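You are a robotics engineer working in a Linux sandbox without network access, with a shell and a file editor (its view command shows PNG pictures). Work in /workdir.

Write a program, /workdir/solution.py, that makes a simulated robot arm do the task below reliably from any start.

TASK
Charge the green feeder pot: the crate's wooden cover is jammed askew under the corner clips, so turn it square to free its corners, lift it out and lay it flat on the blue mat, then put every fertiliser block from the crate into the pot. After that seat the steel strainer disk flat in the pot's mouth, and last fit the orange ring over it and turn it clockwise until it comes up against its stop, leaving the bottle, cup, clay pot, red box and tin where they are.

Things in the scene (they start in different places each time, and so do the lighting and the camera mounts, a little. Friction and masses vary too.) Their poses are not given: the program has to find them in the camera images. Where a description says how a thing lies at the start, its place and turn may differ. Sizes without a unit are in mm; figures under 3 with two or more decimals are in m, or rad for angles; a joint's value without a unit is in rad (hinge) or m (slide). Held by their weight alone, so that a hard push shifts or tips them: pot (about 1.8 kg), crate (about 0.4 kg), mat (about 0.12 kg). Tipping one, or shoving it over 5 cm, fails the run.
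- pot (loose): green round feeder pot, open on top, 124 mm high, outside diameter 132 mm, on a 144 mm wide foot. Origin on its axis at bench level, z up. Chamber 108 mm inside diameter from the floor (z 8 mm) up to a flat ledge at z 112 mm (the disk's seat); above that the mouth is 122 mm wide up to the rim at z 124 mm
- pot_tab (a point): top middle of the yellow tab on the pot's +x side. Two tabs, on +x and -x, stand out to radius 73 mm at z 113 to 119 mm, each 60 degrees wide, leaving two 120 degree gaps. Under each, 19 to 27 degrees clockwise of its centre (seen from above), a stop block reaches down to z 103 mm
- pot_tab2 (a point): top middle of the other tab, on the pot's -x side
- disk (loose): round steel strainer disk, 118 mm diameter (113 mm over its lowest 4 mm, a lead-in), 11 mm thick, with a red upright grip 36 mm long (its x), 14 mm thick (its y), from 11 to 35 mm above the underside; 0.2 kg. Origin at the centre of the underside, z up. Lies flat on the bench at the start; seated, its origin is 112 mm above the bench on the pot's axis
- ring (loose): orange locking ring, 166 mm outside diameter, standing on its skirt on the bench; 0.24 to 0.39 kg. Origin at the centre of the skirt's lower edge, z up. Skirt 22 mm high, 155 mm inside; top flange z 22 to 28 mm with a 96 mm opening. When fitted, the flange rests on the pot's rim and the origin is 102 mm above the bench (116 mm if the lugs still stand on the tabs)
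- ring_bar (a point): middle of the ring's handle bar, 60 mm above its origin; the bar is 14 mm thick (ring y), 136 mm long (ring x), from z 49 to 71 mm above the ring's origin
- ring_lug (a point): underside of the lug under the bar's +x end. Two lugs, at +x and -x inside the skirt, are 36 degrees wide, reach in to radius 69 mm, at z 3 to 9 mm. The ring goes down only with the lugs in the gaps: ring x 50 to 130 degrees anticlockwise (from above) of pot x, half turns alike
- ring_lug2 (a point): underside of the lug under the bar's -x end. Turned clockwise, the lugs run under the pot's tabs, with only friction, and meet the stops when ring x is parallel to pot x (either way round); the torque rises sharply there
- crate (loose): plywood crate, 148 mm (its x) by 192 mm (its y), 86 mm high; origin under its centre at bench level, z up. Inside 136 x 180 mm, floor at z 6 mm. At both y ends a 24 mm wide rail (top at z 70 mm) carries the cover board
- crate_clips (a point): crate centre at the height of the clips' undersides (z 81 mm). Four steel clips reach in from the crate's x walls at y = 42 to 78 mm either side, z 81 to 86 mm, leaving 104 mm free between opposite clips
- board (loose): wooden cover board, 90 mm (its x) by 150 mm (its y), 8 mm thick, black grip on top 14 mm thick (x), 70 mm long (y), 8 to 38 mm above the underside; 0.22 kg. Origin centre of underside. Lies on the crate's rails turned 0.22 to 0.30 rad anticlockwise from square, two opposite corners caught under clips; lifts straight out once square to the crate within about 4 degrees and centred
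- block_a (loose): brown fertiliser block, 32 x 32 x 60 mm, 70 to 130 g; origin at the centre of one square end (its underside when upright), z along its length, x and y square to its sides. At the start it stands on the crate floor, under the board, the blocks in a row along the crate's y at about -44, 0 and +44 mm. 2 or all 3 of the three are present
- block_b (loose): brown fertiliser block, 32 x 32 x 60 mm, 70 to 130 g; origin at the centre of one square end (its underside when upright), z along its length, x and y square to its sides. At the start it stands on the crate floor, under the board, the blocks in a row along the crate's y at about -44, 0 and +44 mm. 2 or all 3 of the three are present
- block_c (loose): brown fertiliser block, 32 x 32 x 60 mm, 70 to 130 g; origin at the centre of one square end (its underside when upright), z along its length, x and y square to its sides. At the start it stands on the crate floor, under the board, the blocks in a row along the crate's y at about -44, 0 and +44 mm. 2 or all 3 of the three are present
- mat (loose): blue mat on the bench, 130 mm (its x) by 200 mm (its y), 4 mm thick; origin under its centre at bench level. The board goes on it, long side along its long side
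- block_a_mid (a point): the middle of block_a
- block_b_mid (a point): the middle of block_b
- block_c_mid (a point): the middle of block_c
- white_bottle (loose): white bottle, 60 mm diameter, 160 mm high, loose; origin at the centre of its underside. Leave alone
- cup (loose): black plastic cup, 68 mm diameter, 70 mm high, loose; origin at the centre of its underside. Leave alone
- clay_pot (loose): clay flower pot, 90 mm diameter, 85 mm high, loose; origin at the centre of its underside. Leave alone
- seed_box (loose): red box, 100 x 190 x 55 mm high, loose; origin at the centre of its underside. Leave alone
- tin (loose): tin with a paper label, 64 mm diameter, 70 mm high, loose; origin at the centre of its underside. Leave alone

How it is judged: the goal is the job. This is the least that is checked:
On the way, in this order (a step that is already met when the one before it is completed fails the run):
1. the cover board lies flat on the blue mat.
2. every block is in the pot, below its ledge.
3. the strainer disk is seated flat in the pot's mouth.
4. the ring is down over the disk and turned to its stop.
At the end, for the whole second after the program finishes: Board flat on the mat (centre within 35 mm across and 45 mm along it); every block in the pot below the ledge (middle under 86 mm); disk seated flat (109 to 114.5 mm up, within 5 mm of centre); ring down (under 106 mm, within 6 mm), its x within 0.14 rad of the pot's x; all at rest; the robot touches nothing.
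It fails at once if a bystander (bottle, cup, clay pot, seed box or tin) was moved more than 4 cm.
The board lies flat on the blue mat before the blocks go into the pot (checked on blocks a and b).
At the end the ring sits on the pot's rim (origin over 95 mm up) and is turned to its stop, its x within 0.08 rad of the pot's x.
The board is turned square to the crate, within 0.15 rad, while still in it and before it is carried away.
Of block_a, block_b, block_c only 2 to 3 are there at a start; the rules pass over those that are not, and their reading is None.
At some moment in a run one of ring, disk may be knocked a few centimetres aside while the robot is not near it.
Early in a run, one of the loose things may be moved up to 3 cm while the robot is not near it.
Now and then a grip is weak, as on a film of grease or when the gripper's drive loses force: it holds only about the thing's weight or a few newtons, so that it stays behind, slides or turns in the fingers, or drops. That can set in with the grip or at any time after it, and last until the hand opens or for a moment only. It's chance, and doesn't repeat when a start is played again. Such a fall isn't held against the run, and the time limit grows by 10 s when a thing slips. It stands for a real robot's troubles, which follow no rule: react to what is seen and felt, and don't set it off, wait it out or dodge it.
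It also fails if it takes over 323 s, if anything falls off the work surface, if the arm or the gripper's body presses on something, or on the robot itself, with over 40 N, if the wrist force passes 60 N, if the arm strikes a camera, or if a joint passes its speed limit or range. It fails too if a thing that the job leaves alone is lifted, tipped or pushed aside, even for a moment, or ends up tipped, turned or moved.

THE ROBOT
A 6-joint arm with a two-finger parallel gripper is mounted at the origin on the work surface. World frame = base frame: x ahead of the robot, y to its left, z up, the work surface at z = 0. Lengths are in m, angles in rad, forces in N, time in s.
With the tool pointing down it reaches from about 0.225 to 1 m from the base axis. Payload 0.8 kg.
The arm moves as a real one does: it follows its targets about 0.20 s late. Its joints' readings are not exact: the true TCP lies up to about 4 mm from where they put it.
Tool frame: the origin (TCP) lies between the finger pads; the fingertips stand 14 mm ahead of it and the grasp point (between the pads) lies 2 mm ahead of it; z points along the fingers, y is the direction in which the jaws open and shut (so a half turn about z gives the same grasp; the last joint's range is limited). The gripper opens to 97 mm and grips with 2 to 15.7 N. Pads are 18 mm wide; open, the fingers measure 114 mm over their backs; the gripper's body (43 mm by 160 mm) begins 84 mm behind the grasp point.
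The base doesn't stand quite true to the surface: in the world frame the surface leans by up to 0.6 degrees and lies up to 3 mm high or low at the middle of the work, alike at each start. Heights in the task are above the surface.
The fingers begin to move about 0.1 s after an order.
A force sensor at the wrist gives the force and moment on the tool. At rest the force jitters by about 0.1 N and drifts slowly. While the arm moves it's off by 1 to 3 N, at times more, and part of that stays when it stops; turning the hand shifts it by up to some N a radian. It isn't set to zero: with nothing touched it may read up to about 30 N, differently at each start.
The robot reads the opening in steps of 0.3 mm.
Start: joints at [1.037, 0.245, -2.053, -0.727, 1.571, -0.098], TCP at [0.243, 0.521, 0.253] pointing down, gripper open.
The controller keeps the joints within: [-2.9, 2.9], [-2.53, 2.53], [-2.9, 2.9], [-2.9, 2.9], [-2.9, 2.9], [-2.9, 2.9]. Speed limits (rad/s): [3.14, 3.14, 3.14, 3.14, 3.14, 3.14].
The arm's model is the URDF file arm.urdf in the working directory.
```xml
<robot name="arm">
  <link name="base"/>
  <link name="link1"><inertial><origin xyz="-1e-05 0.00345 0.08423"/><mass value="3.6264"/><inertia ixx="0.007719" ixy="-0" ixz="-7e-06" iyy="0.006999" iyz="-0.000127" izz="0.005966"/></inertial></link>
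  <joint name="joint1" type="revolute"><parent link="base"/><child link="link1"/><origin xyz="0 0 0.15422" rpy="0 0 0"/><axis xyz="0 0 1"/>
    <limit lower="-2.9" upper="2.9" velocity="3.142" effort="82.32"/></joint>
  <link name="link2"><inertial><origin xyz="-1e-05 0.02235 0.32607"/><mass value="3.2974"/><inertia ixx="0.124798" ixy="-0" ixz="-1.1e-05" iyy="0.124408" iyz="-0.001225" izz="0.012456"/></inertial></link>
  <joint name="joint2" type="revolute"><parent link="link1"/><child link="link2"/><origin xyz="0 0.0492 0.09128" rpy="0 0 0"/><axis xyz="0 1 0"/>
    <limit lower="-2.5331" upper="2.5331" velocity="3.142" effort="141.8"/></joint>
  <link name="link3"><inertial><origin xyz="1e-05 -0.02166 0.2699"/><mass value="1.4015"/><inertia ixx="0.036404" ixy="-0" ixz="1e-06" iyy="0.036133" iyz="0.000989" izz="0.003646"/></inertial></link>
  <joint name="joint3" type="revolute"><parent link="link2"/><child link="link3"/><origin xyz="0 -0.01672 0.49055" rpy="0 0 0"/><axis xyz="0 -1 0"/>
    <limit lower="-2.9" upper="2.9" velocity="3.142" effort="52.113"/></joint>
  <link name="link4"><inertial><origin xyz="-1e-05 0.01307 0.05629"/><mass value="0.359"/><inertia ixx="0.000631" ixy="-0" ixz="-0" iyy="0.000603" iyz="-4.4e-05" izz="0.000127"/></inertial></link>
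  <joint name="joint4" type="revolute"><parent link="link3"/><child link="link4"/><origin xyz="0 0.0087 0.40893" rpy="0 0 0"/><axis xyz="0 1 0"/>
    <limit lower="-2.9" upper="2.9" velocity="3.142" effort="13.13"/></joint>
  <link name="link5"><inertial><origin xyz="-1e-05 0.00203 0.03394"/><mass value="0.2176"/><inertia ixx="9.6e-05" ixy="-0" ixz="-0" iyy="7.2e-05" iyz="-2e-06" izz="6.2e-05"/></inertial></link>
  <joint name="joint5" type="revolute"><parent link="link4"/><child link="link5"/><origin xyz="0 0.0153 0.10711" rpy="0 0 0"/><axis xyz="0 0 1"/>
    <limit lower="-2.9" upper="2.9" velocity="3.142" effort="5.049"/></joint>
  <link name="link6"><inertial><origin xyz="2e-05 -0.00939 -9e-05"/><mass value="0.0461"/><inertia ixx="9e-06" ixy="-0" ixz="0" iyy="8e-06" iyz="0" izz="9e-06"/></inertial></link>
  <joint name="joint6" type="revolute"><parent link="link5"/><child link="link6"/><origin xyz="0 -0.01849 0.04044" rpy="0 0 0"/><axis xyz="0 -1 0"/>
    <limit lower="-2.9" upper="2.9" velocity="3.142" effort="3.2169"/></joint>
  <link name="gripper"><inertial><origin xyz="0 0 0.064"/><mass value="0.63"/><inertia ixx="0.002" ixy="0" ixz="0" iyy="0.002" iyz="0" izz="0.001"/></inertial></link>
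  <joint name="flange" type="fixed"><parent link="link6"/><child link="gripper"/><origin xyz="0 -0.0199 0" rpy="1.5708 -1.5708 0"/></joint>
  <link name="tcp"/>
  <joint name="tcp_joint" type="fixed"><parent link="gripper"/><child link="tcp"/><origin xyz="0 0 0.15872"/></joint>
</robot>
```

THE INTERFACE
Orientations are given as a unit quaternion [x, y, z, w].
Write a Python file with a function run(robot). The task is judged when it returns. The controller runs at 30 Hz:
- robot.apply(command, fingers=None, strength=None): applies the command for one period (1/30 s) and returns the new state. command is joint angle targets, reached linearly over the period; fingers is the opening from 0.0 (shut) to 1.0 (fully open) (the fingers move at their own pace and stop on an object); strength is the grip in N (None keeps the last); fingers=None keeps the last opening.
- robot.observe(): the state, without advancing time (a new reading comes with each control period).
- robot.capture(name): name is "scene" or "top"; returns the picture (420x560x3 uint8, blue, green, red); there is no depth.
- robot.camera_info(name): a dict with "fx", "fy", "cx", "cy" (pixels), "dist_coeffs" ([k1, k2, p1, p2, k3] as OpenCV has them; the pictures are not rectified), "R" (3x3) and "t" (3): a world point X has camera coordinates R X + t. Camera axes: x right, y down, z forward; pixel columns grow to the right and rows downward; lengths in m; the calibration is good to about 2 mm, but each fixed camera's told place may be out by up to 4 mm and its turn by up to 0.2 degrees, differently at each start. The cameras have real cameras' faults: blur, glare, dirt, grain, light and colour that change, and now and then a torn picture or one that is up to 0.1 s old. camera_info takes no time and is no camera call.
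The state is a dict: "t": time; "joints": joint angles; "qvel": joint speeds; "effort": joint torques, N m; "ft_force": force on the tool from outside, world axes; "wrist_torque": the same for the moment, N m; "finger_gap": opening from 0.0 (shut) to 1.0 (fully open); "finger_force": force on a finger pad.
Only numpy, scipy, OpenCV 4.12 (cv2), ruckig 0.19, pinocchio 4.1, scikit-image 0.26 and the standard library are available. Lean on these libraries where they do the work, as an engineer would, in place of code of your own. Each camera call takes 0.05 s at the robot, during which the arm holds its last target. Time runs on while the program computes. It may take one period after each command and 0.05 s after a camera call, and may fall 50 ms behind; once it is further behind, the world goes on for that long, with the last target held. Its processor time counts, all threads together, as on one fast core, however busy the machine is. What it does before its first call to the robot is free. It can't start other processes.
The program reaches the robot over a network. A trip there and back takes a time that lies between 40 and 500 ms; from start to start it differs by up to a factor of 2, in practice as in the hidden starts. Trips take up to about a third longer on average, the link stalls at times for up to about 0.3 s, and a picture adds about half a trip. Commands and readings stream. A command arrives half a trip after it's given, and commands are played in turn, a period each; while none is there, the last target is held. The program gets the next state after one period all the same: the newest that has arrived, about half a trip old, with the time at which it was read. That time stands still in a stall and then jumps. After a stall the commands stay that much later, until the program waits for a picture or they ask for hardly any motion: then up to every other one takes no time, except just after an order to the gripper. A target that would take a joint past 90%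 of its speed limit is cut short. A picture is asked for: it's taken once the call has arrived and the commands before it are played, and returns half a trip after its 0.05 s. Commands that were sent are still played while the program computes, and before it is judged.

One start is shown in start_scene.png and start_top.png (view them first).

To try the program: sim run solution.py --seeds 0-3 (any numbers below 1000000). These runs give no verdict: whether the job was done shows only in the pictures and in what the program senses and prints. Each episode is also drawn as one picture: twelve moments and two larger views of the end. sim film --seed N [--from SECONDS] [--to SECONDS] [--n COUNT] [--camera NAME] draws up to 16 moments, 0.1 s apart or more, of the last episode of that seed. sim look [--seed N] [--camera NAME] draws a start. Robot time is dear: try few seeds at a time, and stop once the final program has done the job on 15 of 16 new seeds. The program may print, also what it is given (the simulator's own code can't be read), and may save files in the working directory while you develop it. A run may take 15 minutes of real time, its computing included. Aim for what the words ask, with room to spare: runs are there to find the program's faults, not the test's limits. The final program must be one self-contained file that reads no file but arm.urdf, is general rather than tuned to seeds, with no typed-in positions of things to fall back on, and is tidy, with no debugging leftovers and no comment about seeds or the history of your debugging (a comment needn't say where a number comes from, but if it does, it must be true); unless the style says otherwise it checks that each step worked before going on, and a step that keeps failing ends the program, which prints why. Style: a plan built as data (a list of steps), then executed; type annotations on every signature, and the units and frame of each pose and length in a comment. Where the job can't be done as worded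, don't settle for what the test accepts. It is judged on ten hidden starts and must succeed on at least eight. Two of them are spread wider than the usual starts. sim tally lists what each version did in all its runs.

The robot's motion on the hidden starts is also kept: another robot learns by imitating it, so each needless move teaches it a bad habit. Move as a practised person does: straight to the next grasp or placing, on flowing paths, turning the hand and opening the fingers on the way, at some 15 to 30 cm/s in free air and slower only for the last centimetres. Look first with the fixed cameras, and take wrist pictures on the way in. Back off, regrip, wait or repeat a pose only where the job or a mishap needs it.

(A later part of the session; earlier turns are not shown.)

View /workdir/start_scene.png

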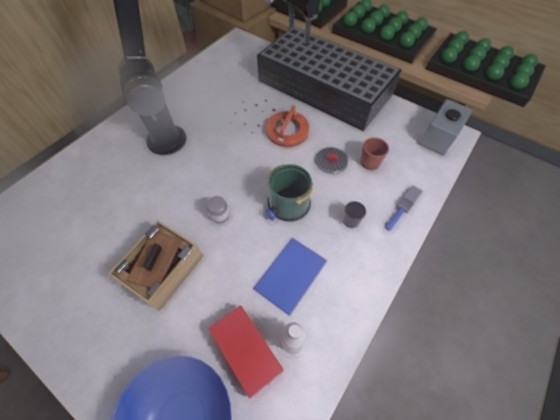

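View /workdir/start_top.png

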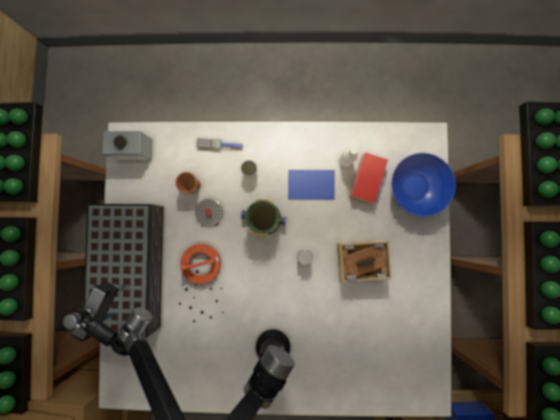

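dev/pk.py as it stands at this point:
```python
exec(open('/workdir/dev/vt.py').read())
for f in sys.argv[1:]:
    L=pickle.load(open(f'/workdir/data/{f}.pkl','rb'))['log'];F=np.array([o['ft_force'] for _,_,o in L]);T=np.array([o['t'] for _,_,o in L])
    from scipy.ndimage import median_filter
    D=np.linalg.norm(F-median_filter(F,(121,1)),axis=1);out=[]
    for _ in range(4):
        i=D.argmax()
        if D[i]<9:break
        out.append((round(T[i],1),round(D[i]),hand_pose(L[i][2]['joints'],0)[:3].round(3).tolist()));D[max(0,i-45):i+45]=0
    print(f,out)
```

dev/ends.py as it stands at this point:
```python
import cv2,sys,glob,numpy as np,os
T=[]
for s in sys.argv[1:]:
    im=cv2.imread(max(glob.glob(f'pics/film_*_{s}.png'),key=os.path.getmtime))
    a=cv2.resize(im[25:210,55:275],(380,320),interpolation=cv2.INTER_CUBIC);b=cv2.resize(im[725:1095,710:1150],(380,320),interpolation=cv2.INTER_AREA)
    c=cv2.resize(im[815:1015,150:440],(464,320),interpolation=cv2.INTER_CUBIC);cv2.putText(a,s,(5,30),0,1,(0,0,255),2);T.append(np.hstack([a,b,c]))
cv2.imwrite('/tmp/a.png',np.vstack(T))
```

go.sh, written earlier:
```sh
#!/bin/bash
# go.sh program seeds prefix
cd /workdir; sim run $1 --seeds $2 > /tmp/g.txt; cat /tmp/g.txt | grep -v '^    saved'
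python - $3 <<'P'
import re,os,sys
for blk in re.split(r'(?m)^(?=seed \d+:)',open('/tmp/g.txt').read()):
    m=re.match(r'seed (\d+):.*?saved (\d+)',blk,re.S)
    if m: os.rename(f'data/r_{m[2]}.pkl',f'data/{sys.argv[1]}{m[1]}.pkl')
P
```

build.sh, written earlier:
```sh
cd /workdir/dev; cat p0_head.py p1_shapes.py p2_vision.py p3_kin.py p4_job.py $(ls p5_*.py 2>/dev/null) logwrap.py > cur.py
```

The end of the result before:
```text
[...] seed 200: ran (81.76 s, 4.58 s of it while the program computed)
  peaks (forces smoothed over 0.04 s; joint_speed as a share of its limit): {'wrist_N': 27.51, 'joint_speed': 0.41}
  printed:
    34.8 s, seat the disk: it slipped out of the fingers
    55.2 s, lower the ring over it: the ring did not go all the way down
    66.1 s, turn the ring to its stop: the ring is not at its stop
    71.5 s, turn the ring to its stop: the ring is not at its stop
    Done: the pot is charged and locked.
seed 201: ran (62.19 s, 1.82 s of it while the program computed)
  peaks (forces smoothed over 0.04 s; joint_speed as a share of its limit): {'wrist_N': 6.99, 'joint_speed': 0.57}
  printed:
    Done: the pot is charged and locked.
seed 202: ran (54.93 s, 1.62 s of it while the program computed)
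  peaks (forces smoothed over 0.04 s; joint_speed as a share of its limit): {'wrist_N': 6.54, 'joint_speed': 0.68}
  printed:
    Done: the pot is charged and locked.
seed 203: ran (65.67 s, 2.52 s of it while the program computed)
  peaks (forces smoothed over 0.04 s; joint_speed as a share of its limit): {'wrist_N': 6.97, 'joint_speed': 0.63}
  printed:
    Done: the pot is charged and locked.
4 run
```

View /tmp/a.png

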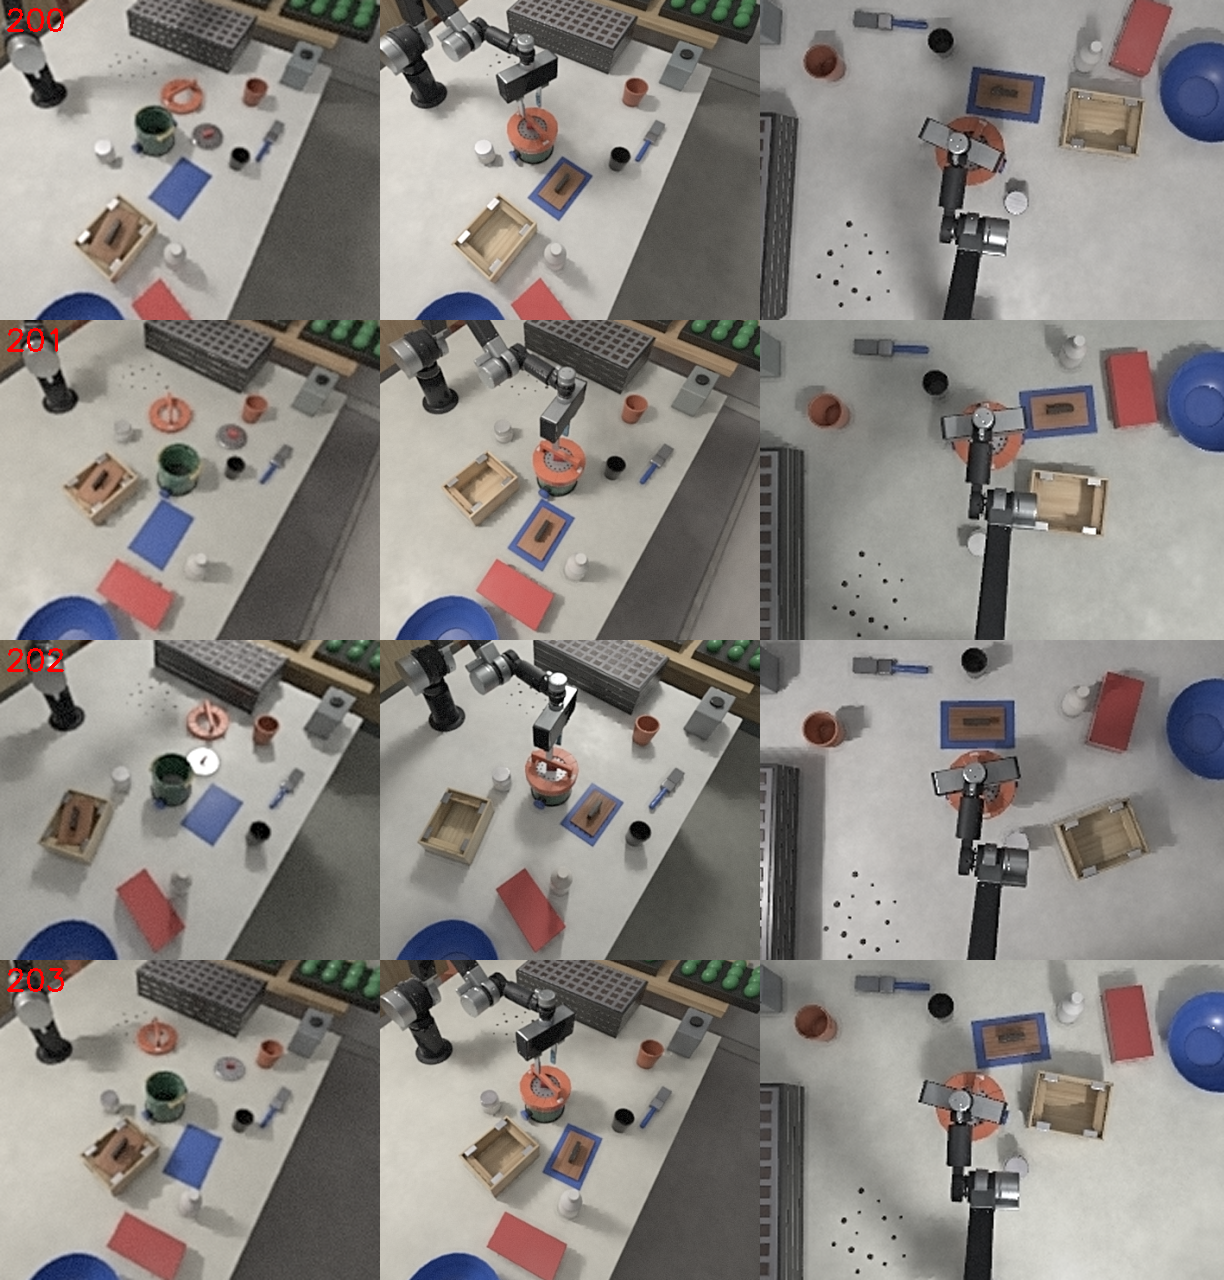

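```bash
cd /workdir; sim film --seed 200 --from 33.5 --to 56 --n 16 --camera scene; sim film --seed 200 --from 56 --to 81.7 --n 16 --camera scene; python - <<'E'
import cv2,numpy as np,glob,os
R=[]
for f in sorted(glob.glob('pics/part_*_200.png'),key=os.path.getmtime):
    a=cv2.imread(f);h,w=a.shape[0]//4,a.shape[1]//4;print(a.shape)
    T=[cv2.resize(cv2.getRectSubPix(a[i//4*h:i//4*h+h,i%4*w:i%4*w+w],(w//4,w//4),(.5*w,.4*h)),(200,200),interpolation=cv2.INTER_CUBIC) for i in range(16)]
    R+=[np.hstack(T[:8]),np.hstack(T[8:])]
cv2.imwrite('/tmp/a.png',np.vstack(R))
E
```

View /tmp/a.png

```text
picture: /workdir/pics/part_7_200.png
picture: /workdir/pics/part_8_200.png
(900, 1200, 3)
(900, 1200, 3)
```

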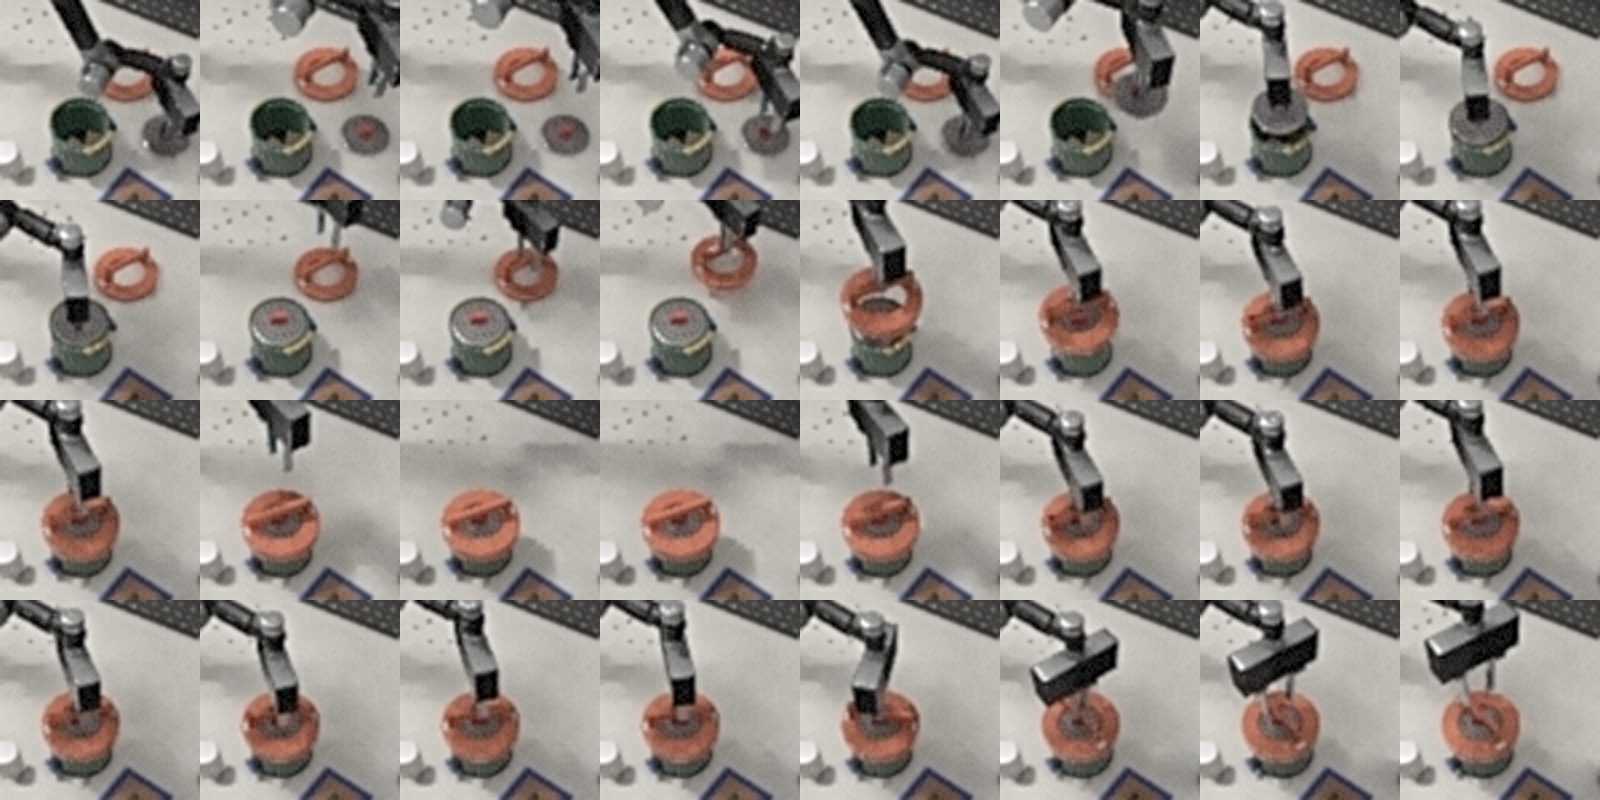

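```bash
cd /workdir; sh dev/build.sh; dev/go.sh dev/cur.py 200 f | grep -v -E '^ *[0-9.]+ (crate|mat|hand|hues|board) '; python dev/pk.py f200
```

```text
seed 200: ran (54.93 s, 1.89 s of it while the program computed)
  peaks (forces smoothed over 0.04 s; joint_speed as a share of its limit): {'wrist_N': 4.7, 'joint_speed': 0.41}
  printed:
    0.47 pot 0.8775 [0.4963, 0.0333, -0.0008, 2.8316, 0.004, 0.0085]
    0.87 ring 0.979 [0.4832, 0.2575, 0.0002, 1.1478, 0.004, 0.0085]
    0.97 disk 0.9468 [0.6588, 0.1437, -0.0017, 0.9153, 0.004, 0.0085]
    7.15 took board 0.0139 15.6946
    15.91 took block 0.0321 15.6569
    16.12 pot 0.8734 [0.5048, 0.0054, -0.0008, 2.8206, 0.004, 0.0085]
    24.58 took block 0.0321 15.6963
    24.71 pot 0.8724 [0.5047, 0.0057, -0.001, 2.8184, 0.004, 0.0085]
    29.28 disk 1.1008 [0.657, 0.1446, -0.0017, 0.9121, 0.004, 0.0085]
    31.79 disk 1.0898 [0.6574, 0.1427, -0.0017, 0.8139, 0.004, 0.0085]
    33.39 took disk 0.0139 15.5736
    33.56 pot 0.862 [0.5055, 0.0061, -0.001, 2.815, 0.004, 0.0085]
    36.28 lev [-0.278, 0.9584] raw [0.1869, -0.3463] [-0.2697, 0.8578]
    39.22 rel [5.7704, -0.4112]
    39.22 ring 0.977 [0.483, 0.2587, 0.0002, 1.1492, 0.004, 0.0085]
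    41.67 ring 0.9717 [0.4828, 0.2578, 0.0002, 1.1388, 0.004, 0.0085]
    43.21 took ring 0.0139 15.6968
    43.36 pot 0.8095 [0.5056, 0.0061, -0.001, 2.815, 0.004, 0.0085]
    46.29 lev [0.1664, -1.0105] raw [-0.0515, -0.6687] [0.0842, -1.1574]
    51.66 stop at 1.0 -0.012
    52.41 ring 0.9693 [0.5063, 0.0056, 0.1003, -0.3319, 0.0196, 0.0187]
    52.47 scan -0.02
    52.47 rel [0.1211, 0.1186, 102.0178, -3146.8714, 0.0, 0.0] -0.0053
    Done: the pot is charged and locked.
seed 200 drawn, picture: /workdir/pics/film_92_200.png
1 run
f200 []
```

```bash
cd /workdir; python - <<'E'
import cv2,numpy as np
a=cv2.imread('pics/part_8_200.png');h,w=225,300
T=[cv2.resize(a[i//4*h:i//4*h+h,i%4*w:i%4*w+w][45:125,110:190],(400,400),interpolation=cv2.INTER_CUBIC) for i in (0,2,5,6,7,8,9,10,11,12,13,15)]
cv2.imwrite('/tmp/a.png',np.vstack([np.hstack(T[i:i+4]) for i in (0,4,8)]))
E
```

View /tmp/a.png

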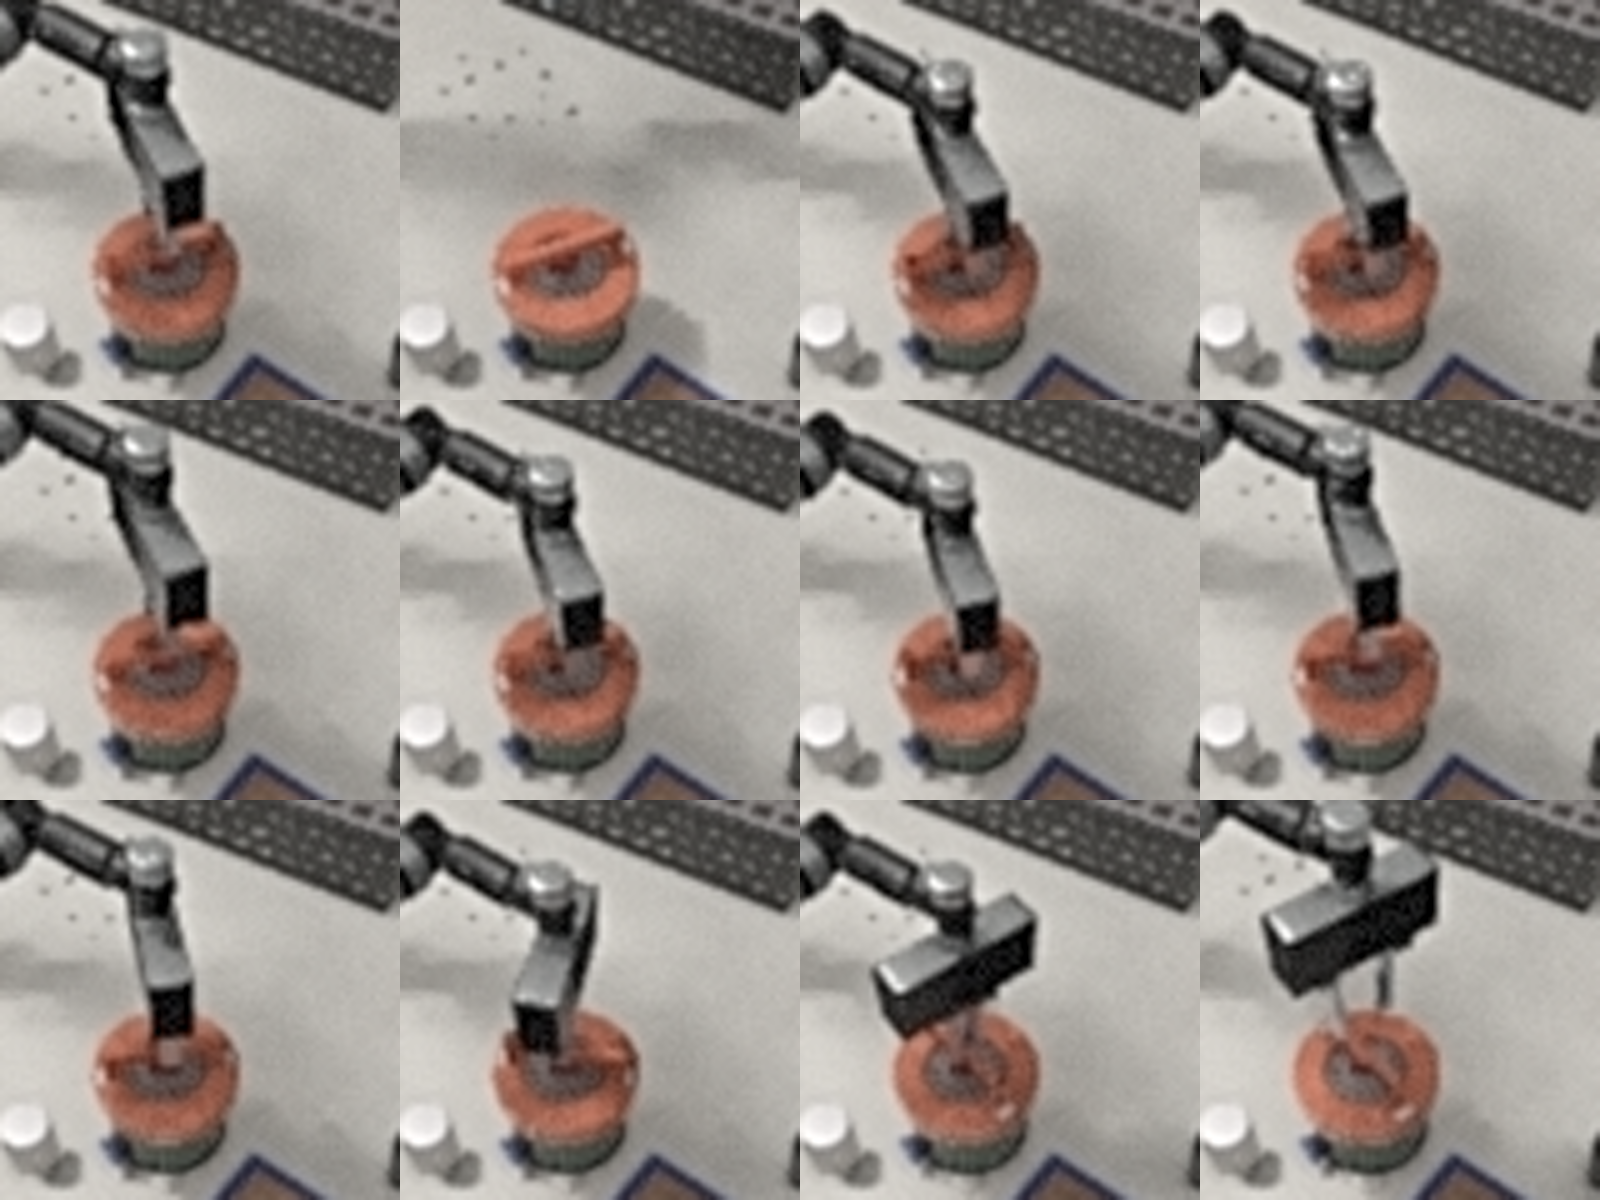

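```bash
cd /workdir; sim run solution.py --seeds 204-207 | grep -v drawn; python dev/ends.py 204 205 206 207
```

View /tmp/a.png

```text
seed 204: ran (60.54 s, 1.74 s of it while the program computed)
  peaks (forces smoothed over 0.04 s; joint_speed as a share of its limit): {'wrist_N': 7.98, 'joint_speed': 0.48}
  printed:
    33.7 s, seat the disk: the grip is weak
    Done: the pot is charged and locked.
seed 205: ran (63.62 s, 2.12 s of it while the program computed)
  peaks (forces smoothed over 0.04 s; joint_speed as a share of its limit): {'wrist_N': 6.42, 'joint_speed': 0.64}
  printed:
    Done: the pot is charged and locked.
seed 206: ran (54.57 s, 1.56 s of it while the program computed)
  peaks (forces smoothed over 0.04 s; joint_speed as a share of its limit): {'wrist_N': 7.84, 'joint_speed': 0.48}
  printed:
    Done: the pot is charged and locked.
seed 207: ran (52.71 s, 1.69 s of it while the program computed)
  peaks (forces smoothed over 0.04 s; joint_speed as a share of its limit): {'wrist_N': 5.08, 'joint_speed': 0.5}
  printed:
    Done: the pot is charged and locked.
4 run
```

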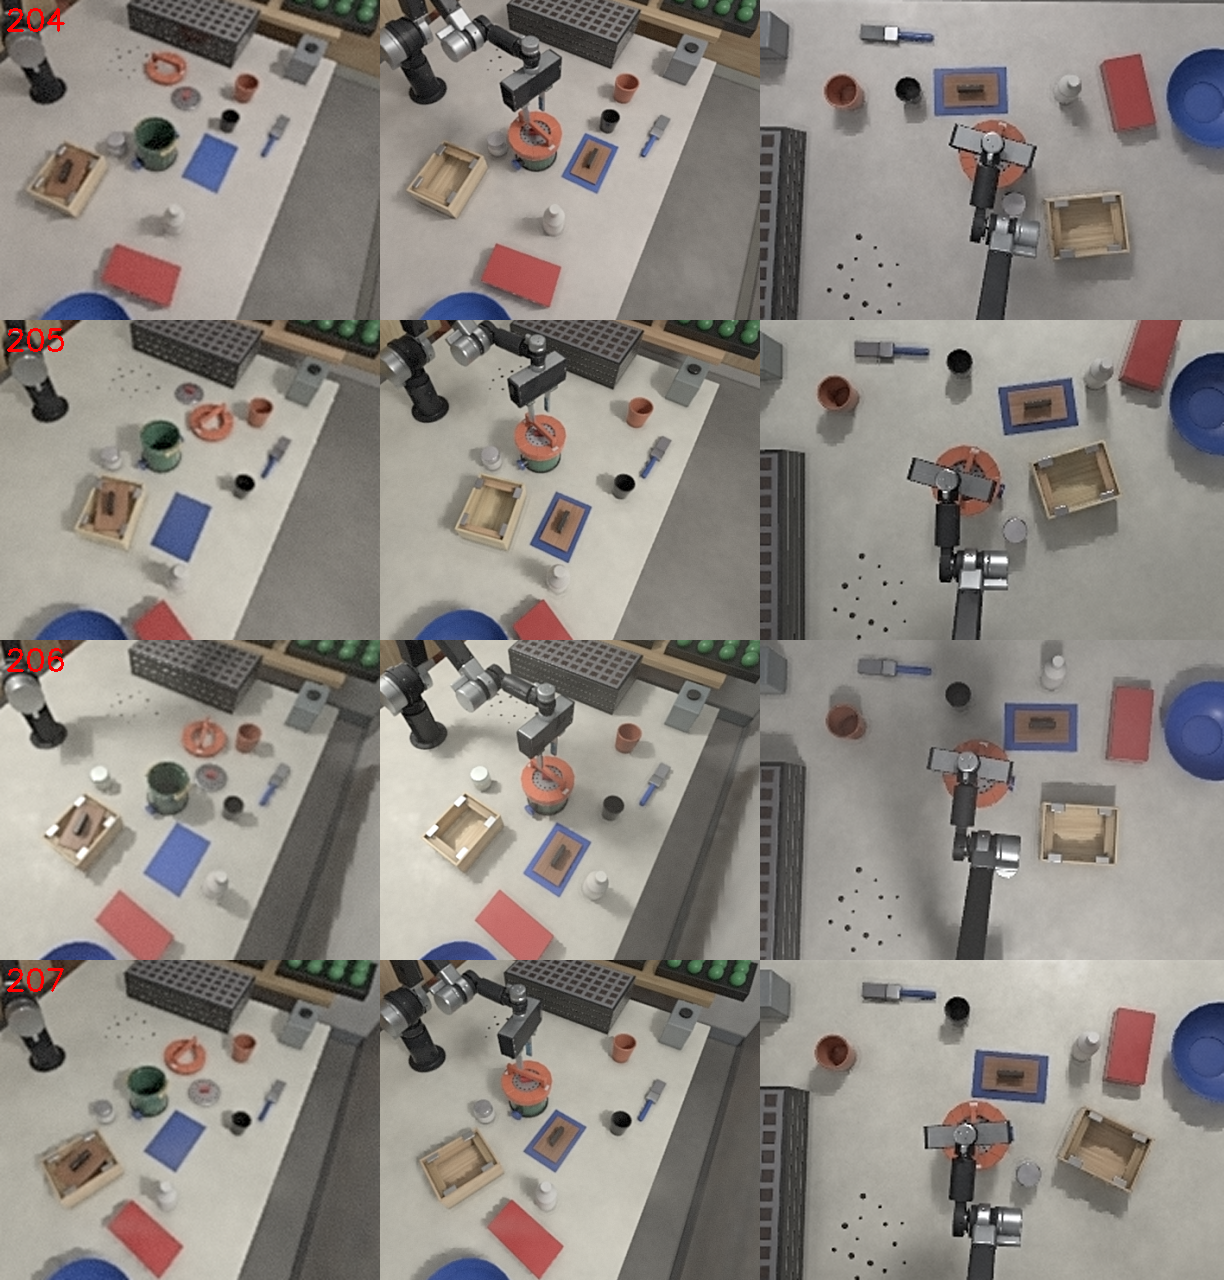

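```bash
cd /workdir; sim run solution.py --seeds 208-211 | grep -v drawn; python dev/ends.py 208 209 210 211
```

View /tmp/a.png

```text
seed 208: ran (62.67 s, 2.44 s of it while the program computed)
  peaks (forces smoothed over 0.04 s; joint_speed as a share of its limit): {'wrist_N': 6.13, 'joint_speed': 0.58}
  printed:
    Done: the pot is charged and locked.
seed 209: ran (73.11 s, 1.84 s of it while the program computed)
  peaks (forces smoothed over 0.04 s; joint_speed as a share of its limit): {'wrist_N': 13.99, 'joint_speed': 0.68}
  printed:
    Done: the pot is charged and locked.
seed 210: ran (62.18 s, 1.68 s of it while the program computed)
  peaks (forces smoothed over 0.04 s; joint_speed as a share of its limit): {'wrist_N': 6.4, 'joint_speed': 0.64}
  printed:
    Done: the pot is charged and locked.
seed 211: ran (67.6 s, 2.08 s of it while the program computed)
  peaks (forces smoothed over 0.04 s; joint_speed as a share of its limit): {'wrist_N': 7.8, 'joint_speed': 0.46}
  printed:
    Done: the pot is charged and locked.
4 run
```

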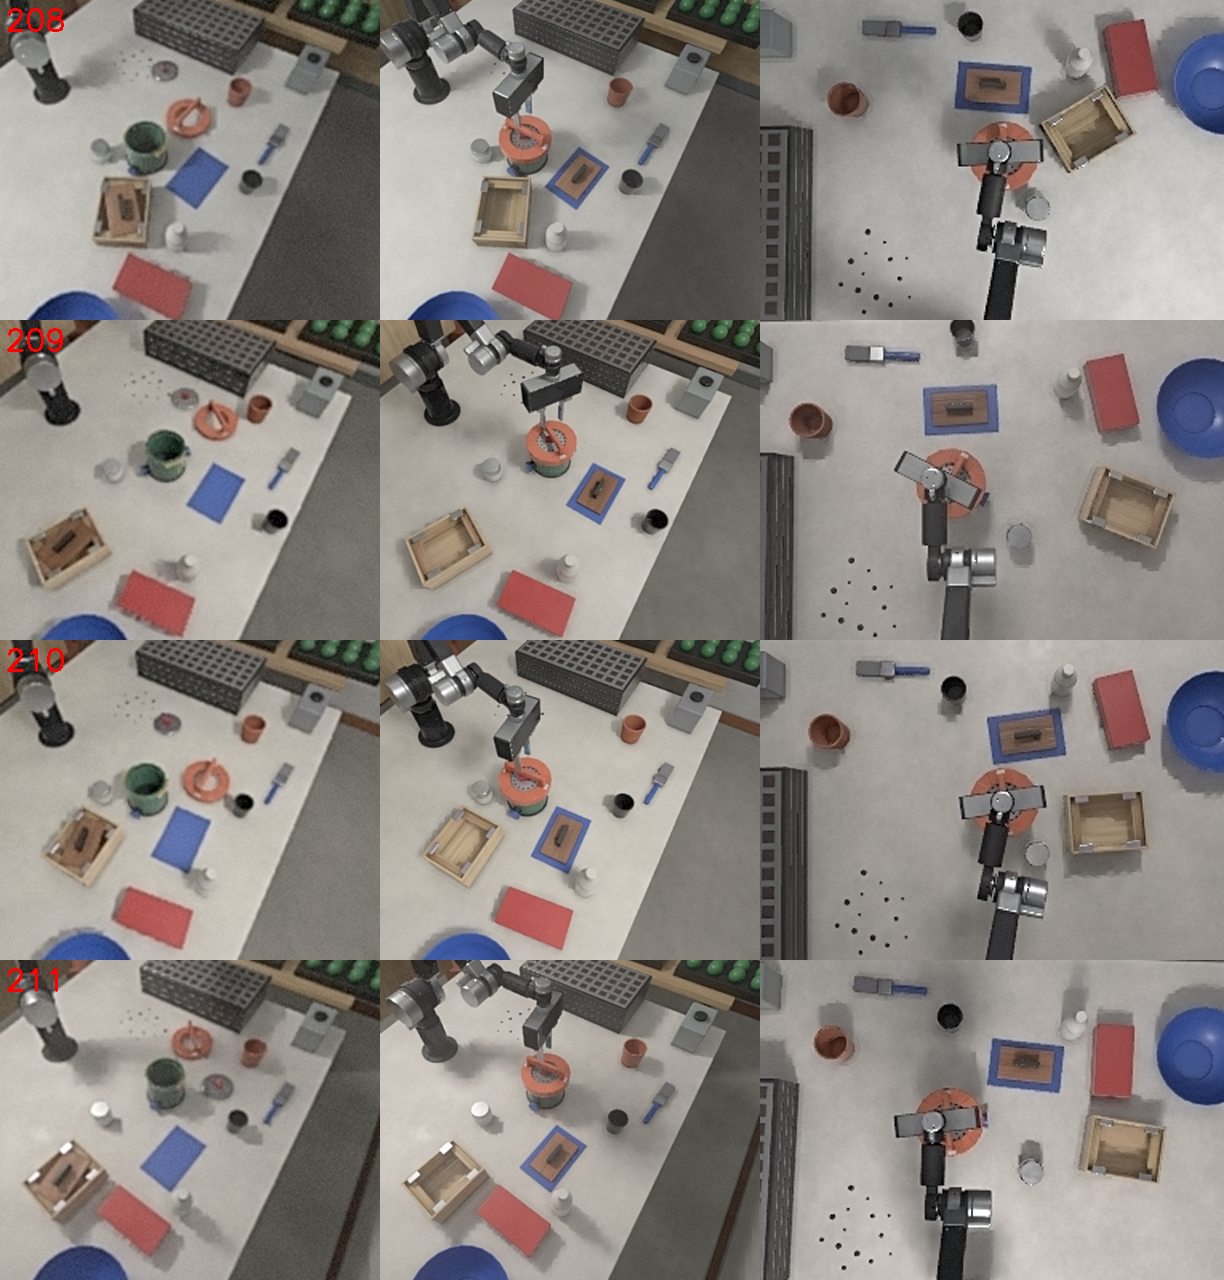

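```bash
cd /workdir; sim run solution.py --seeds 212-215 | grep -v drawn; python dev/ends.py 212 213 214 215; sim tally | tail -6; md5sum solution.py
```

View /tmp/a.png

```text
seed 212: ran (65.65 s, 2.2 s of it while the program computed)
  peaks (forces smoothed over 0.04 s; joint_speed as a share of its limit): {'wrist_N': 6.68, 'joint_speed': 0.61}
  printed:
    Done: the pot is charged and locked.
seed 213: ran (71.08 s, 2.23 s of it while the program computed)
  peaks (forces smoothed over 0.04 s; joint_speed as a share of its limit): {'wrist_N': 5.69, 'joint_speed': 0.43}
  printed:
    44.7 s, seat the disk: it slipped out of the fingers
    Done: the pot is charged and locked.
seed 214: ran (79.45 s, 1.67 s of it while the program computed)
  peaks (forces smoothed over 0.04 s; joint_speed as a share of its limit): {'wrist_N': 6.25, 'joint_speed': 0.66}
  printed:
    16.2 s, put the blocks into the pot: the grip is weak
    31.3 s, put the blocks into the pot: the grip is weak
    Done: the pot is charged and locked.
seed 215: ran (65.43 s, 1.93 s of it while the program computed)
  peaks (forces smoothed over 0.04 s; joint_speed as a share of its limit): {'wrist_N': 7.59, 'joint_speed': 0.63}
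  printed:
    Done: the pot is charged and locked.
4 run
version 21, dev/curf.py: 1 runs, on seeds 17; peak wrist force 36 N, highest fall 137 mm, largest shift of a thing to be left alone 0 mm
version 22, dev/curf.py: 1 runs, on seeds 18; peak wrist force 11 N, highest fall 64 mm, largest shift of a thing to be left alone 2 mm
version 23, dev/curf.py: 1 runs, on seeds 18; peak wrist force 12 N, highest fall 0 mm, largest shift of a thing to be left alone 2 mm
version 24, solution.py: 8 runs, on seeds 100-107; peak wrist force 8 N, highest fall 11 mm, largest shift of a thing to be left alone 0 mm
version 25, solution.py as it stands: 16 runs, on seeds 200-215; peak wrist force 28 N, highest fall 1 mm, largest shift of a thing to be left alone 1 mm
version 26, dev/cur.py: 1 runs, on seeds 200; peak wrist force 5 N, highest fall 0 mm, largest shift of a thing to be left alone 0 mm
61f3866ab0d55b1f4bf01fade380e570  solution.py
```

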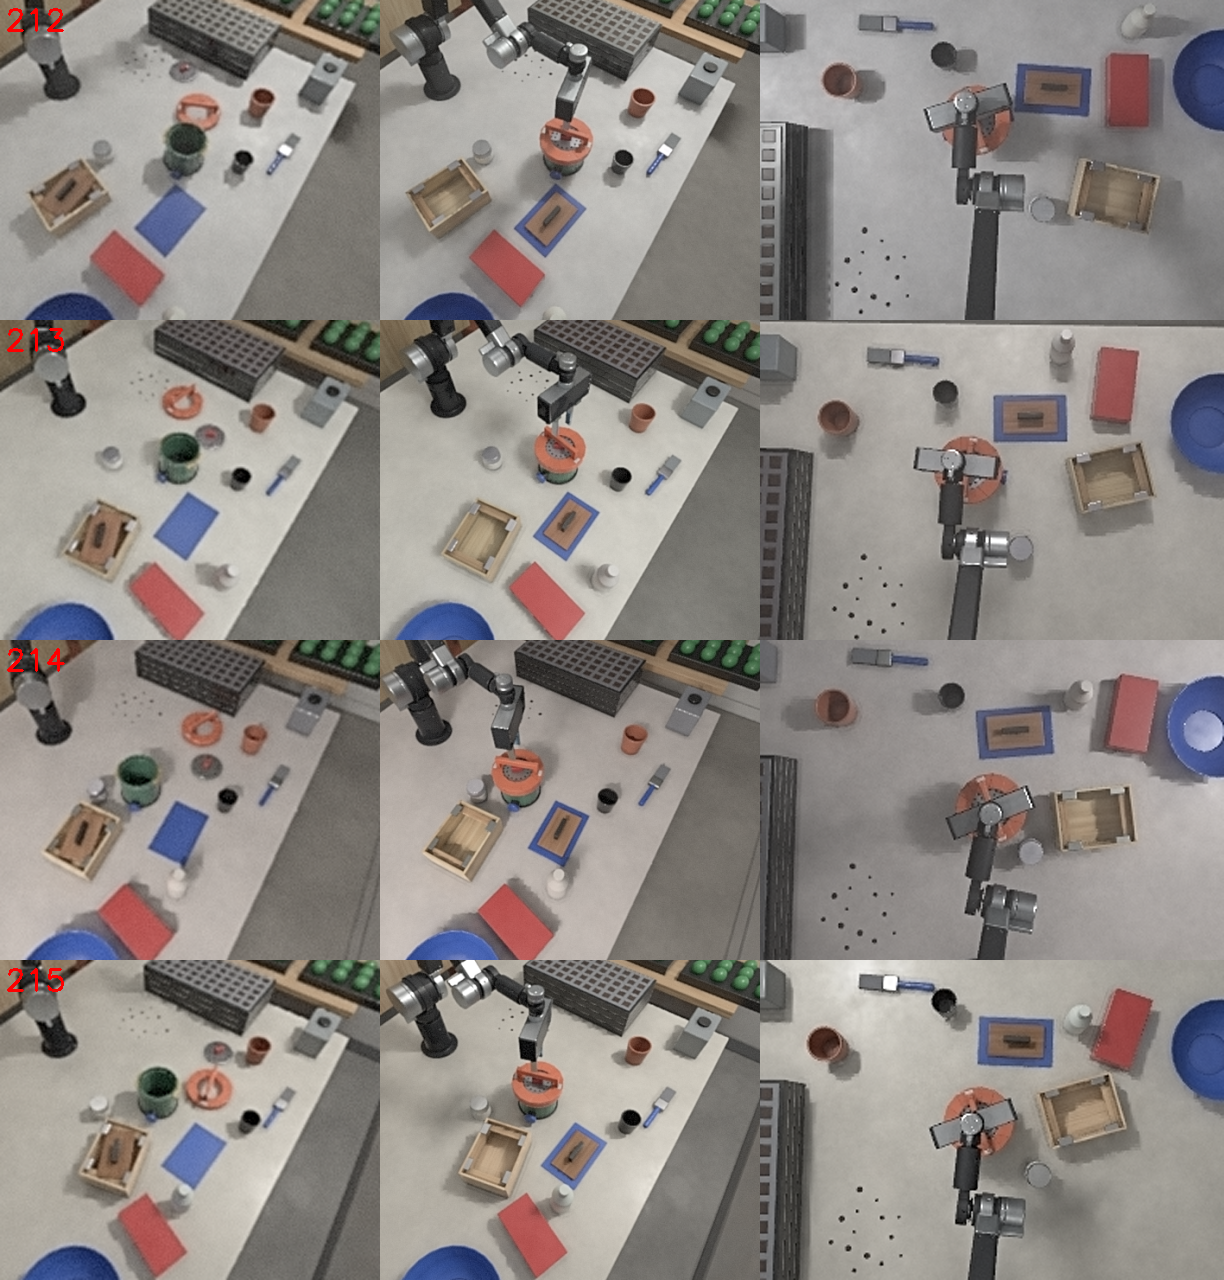

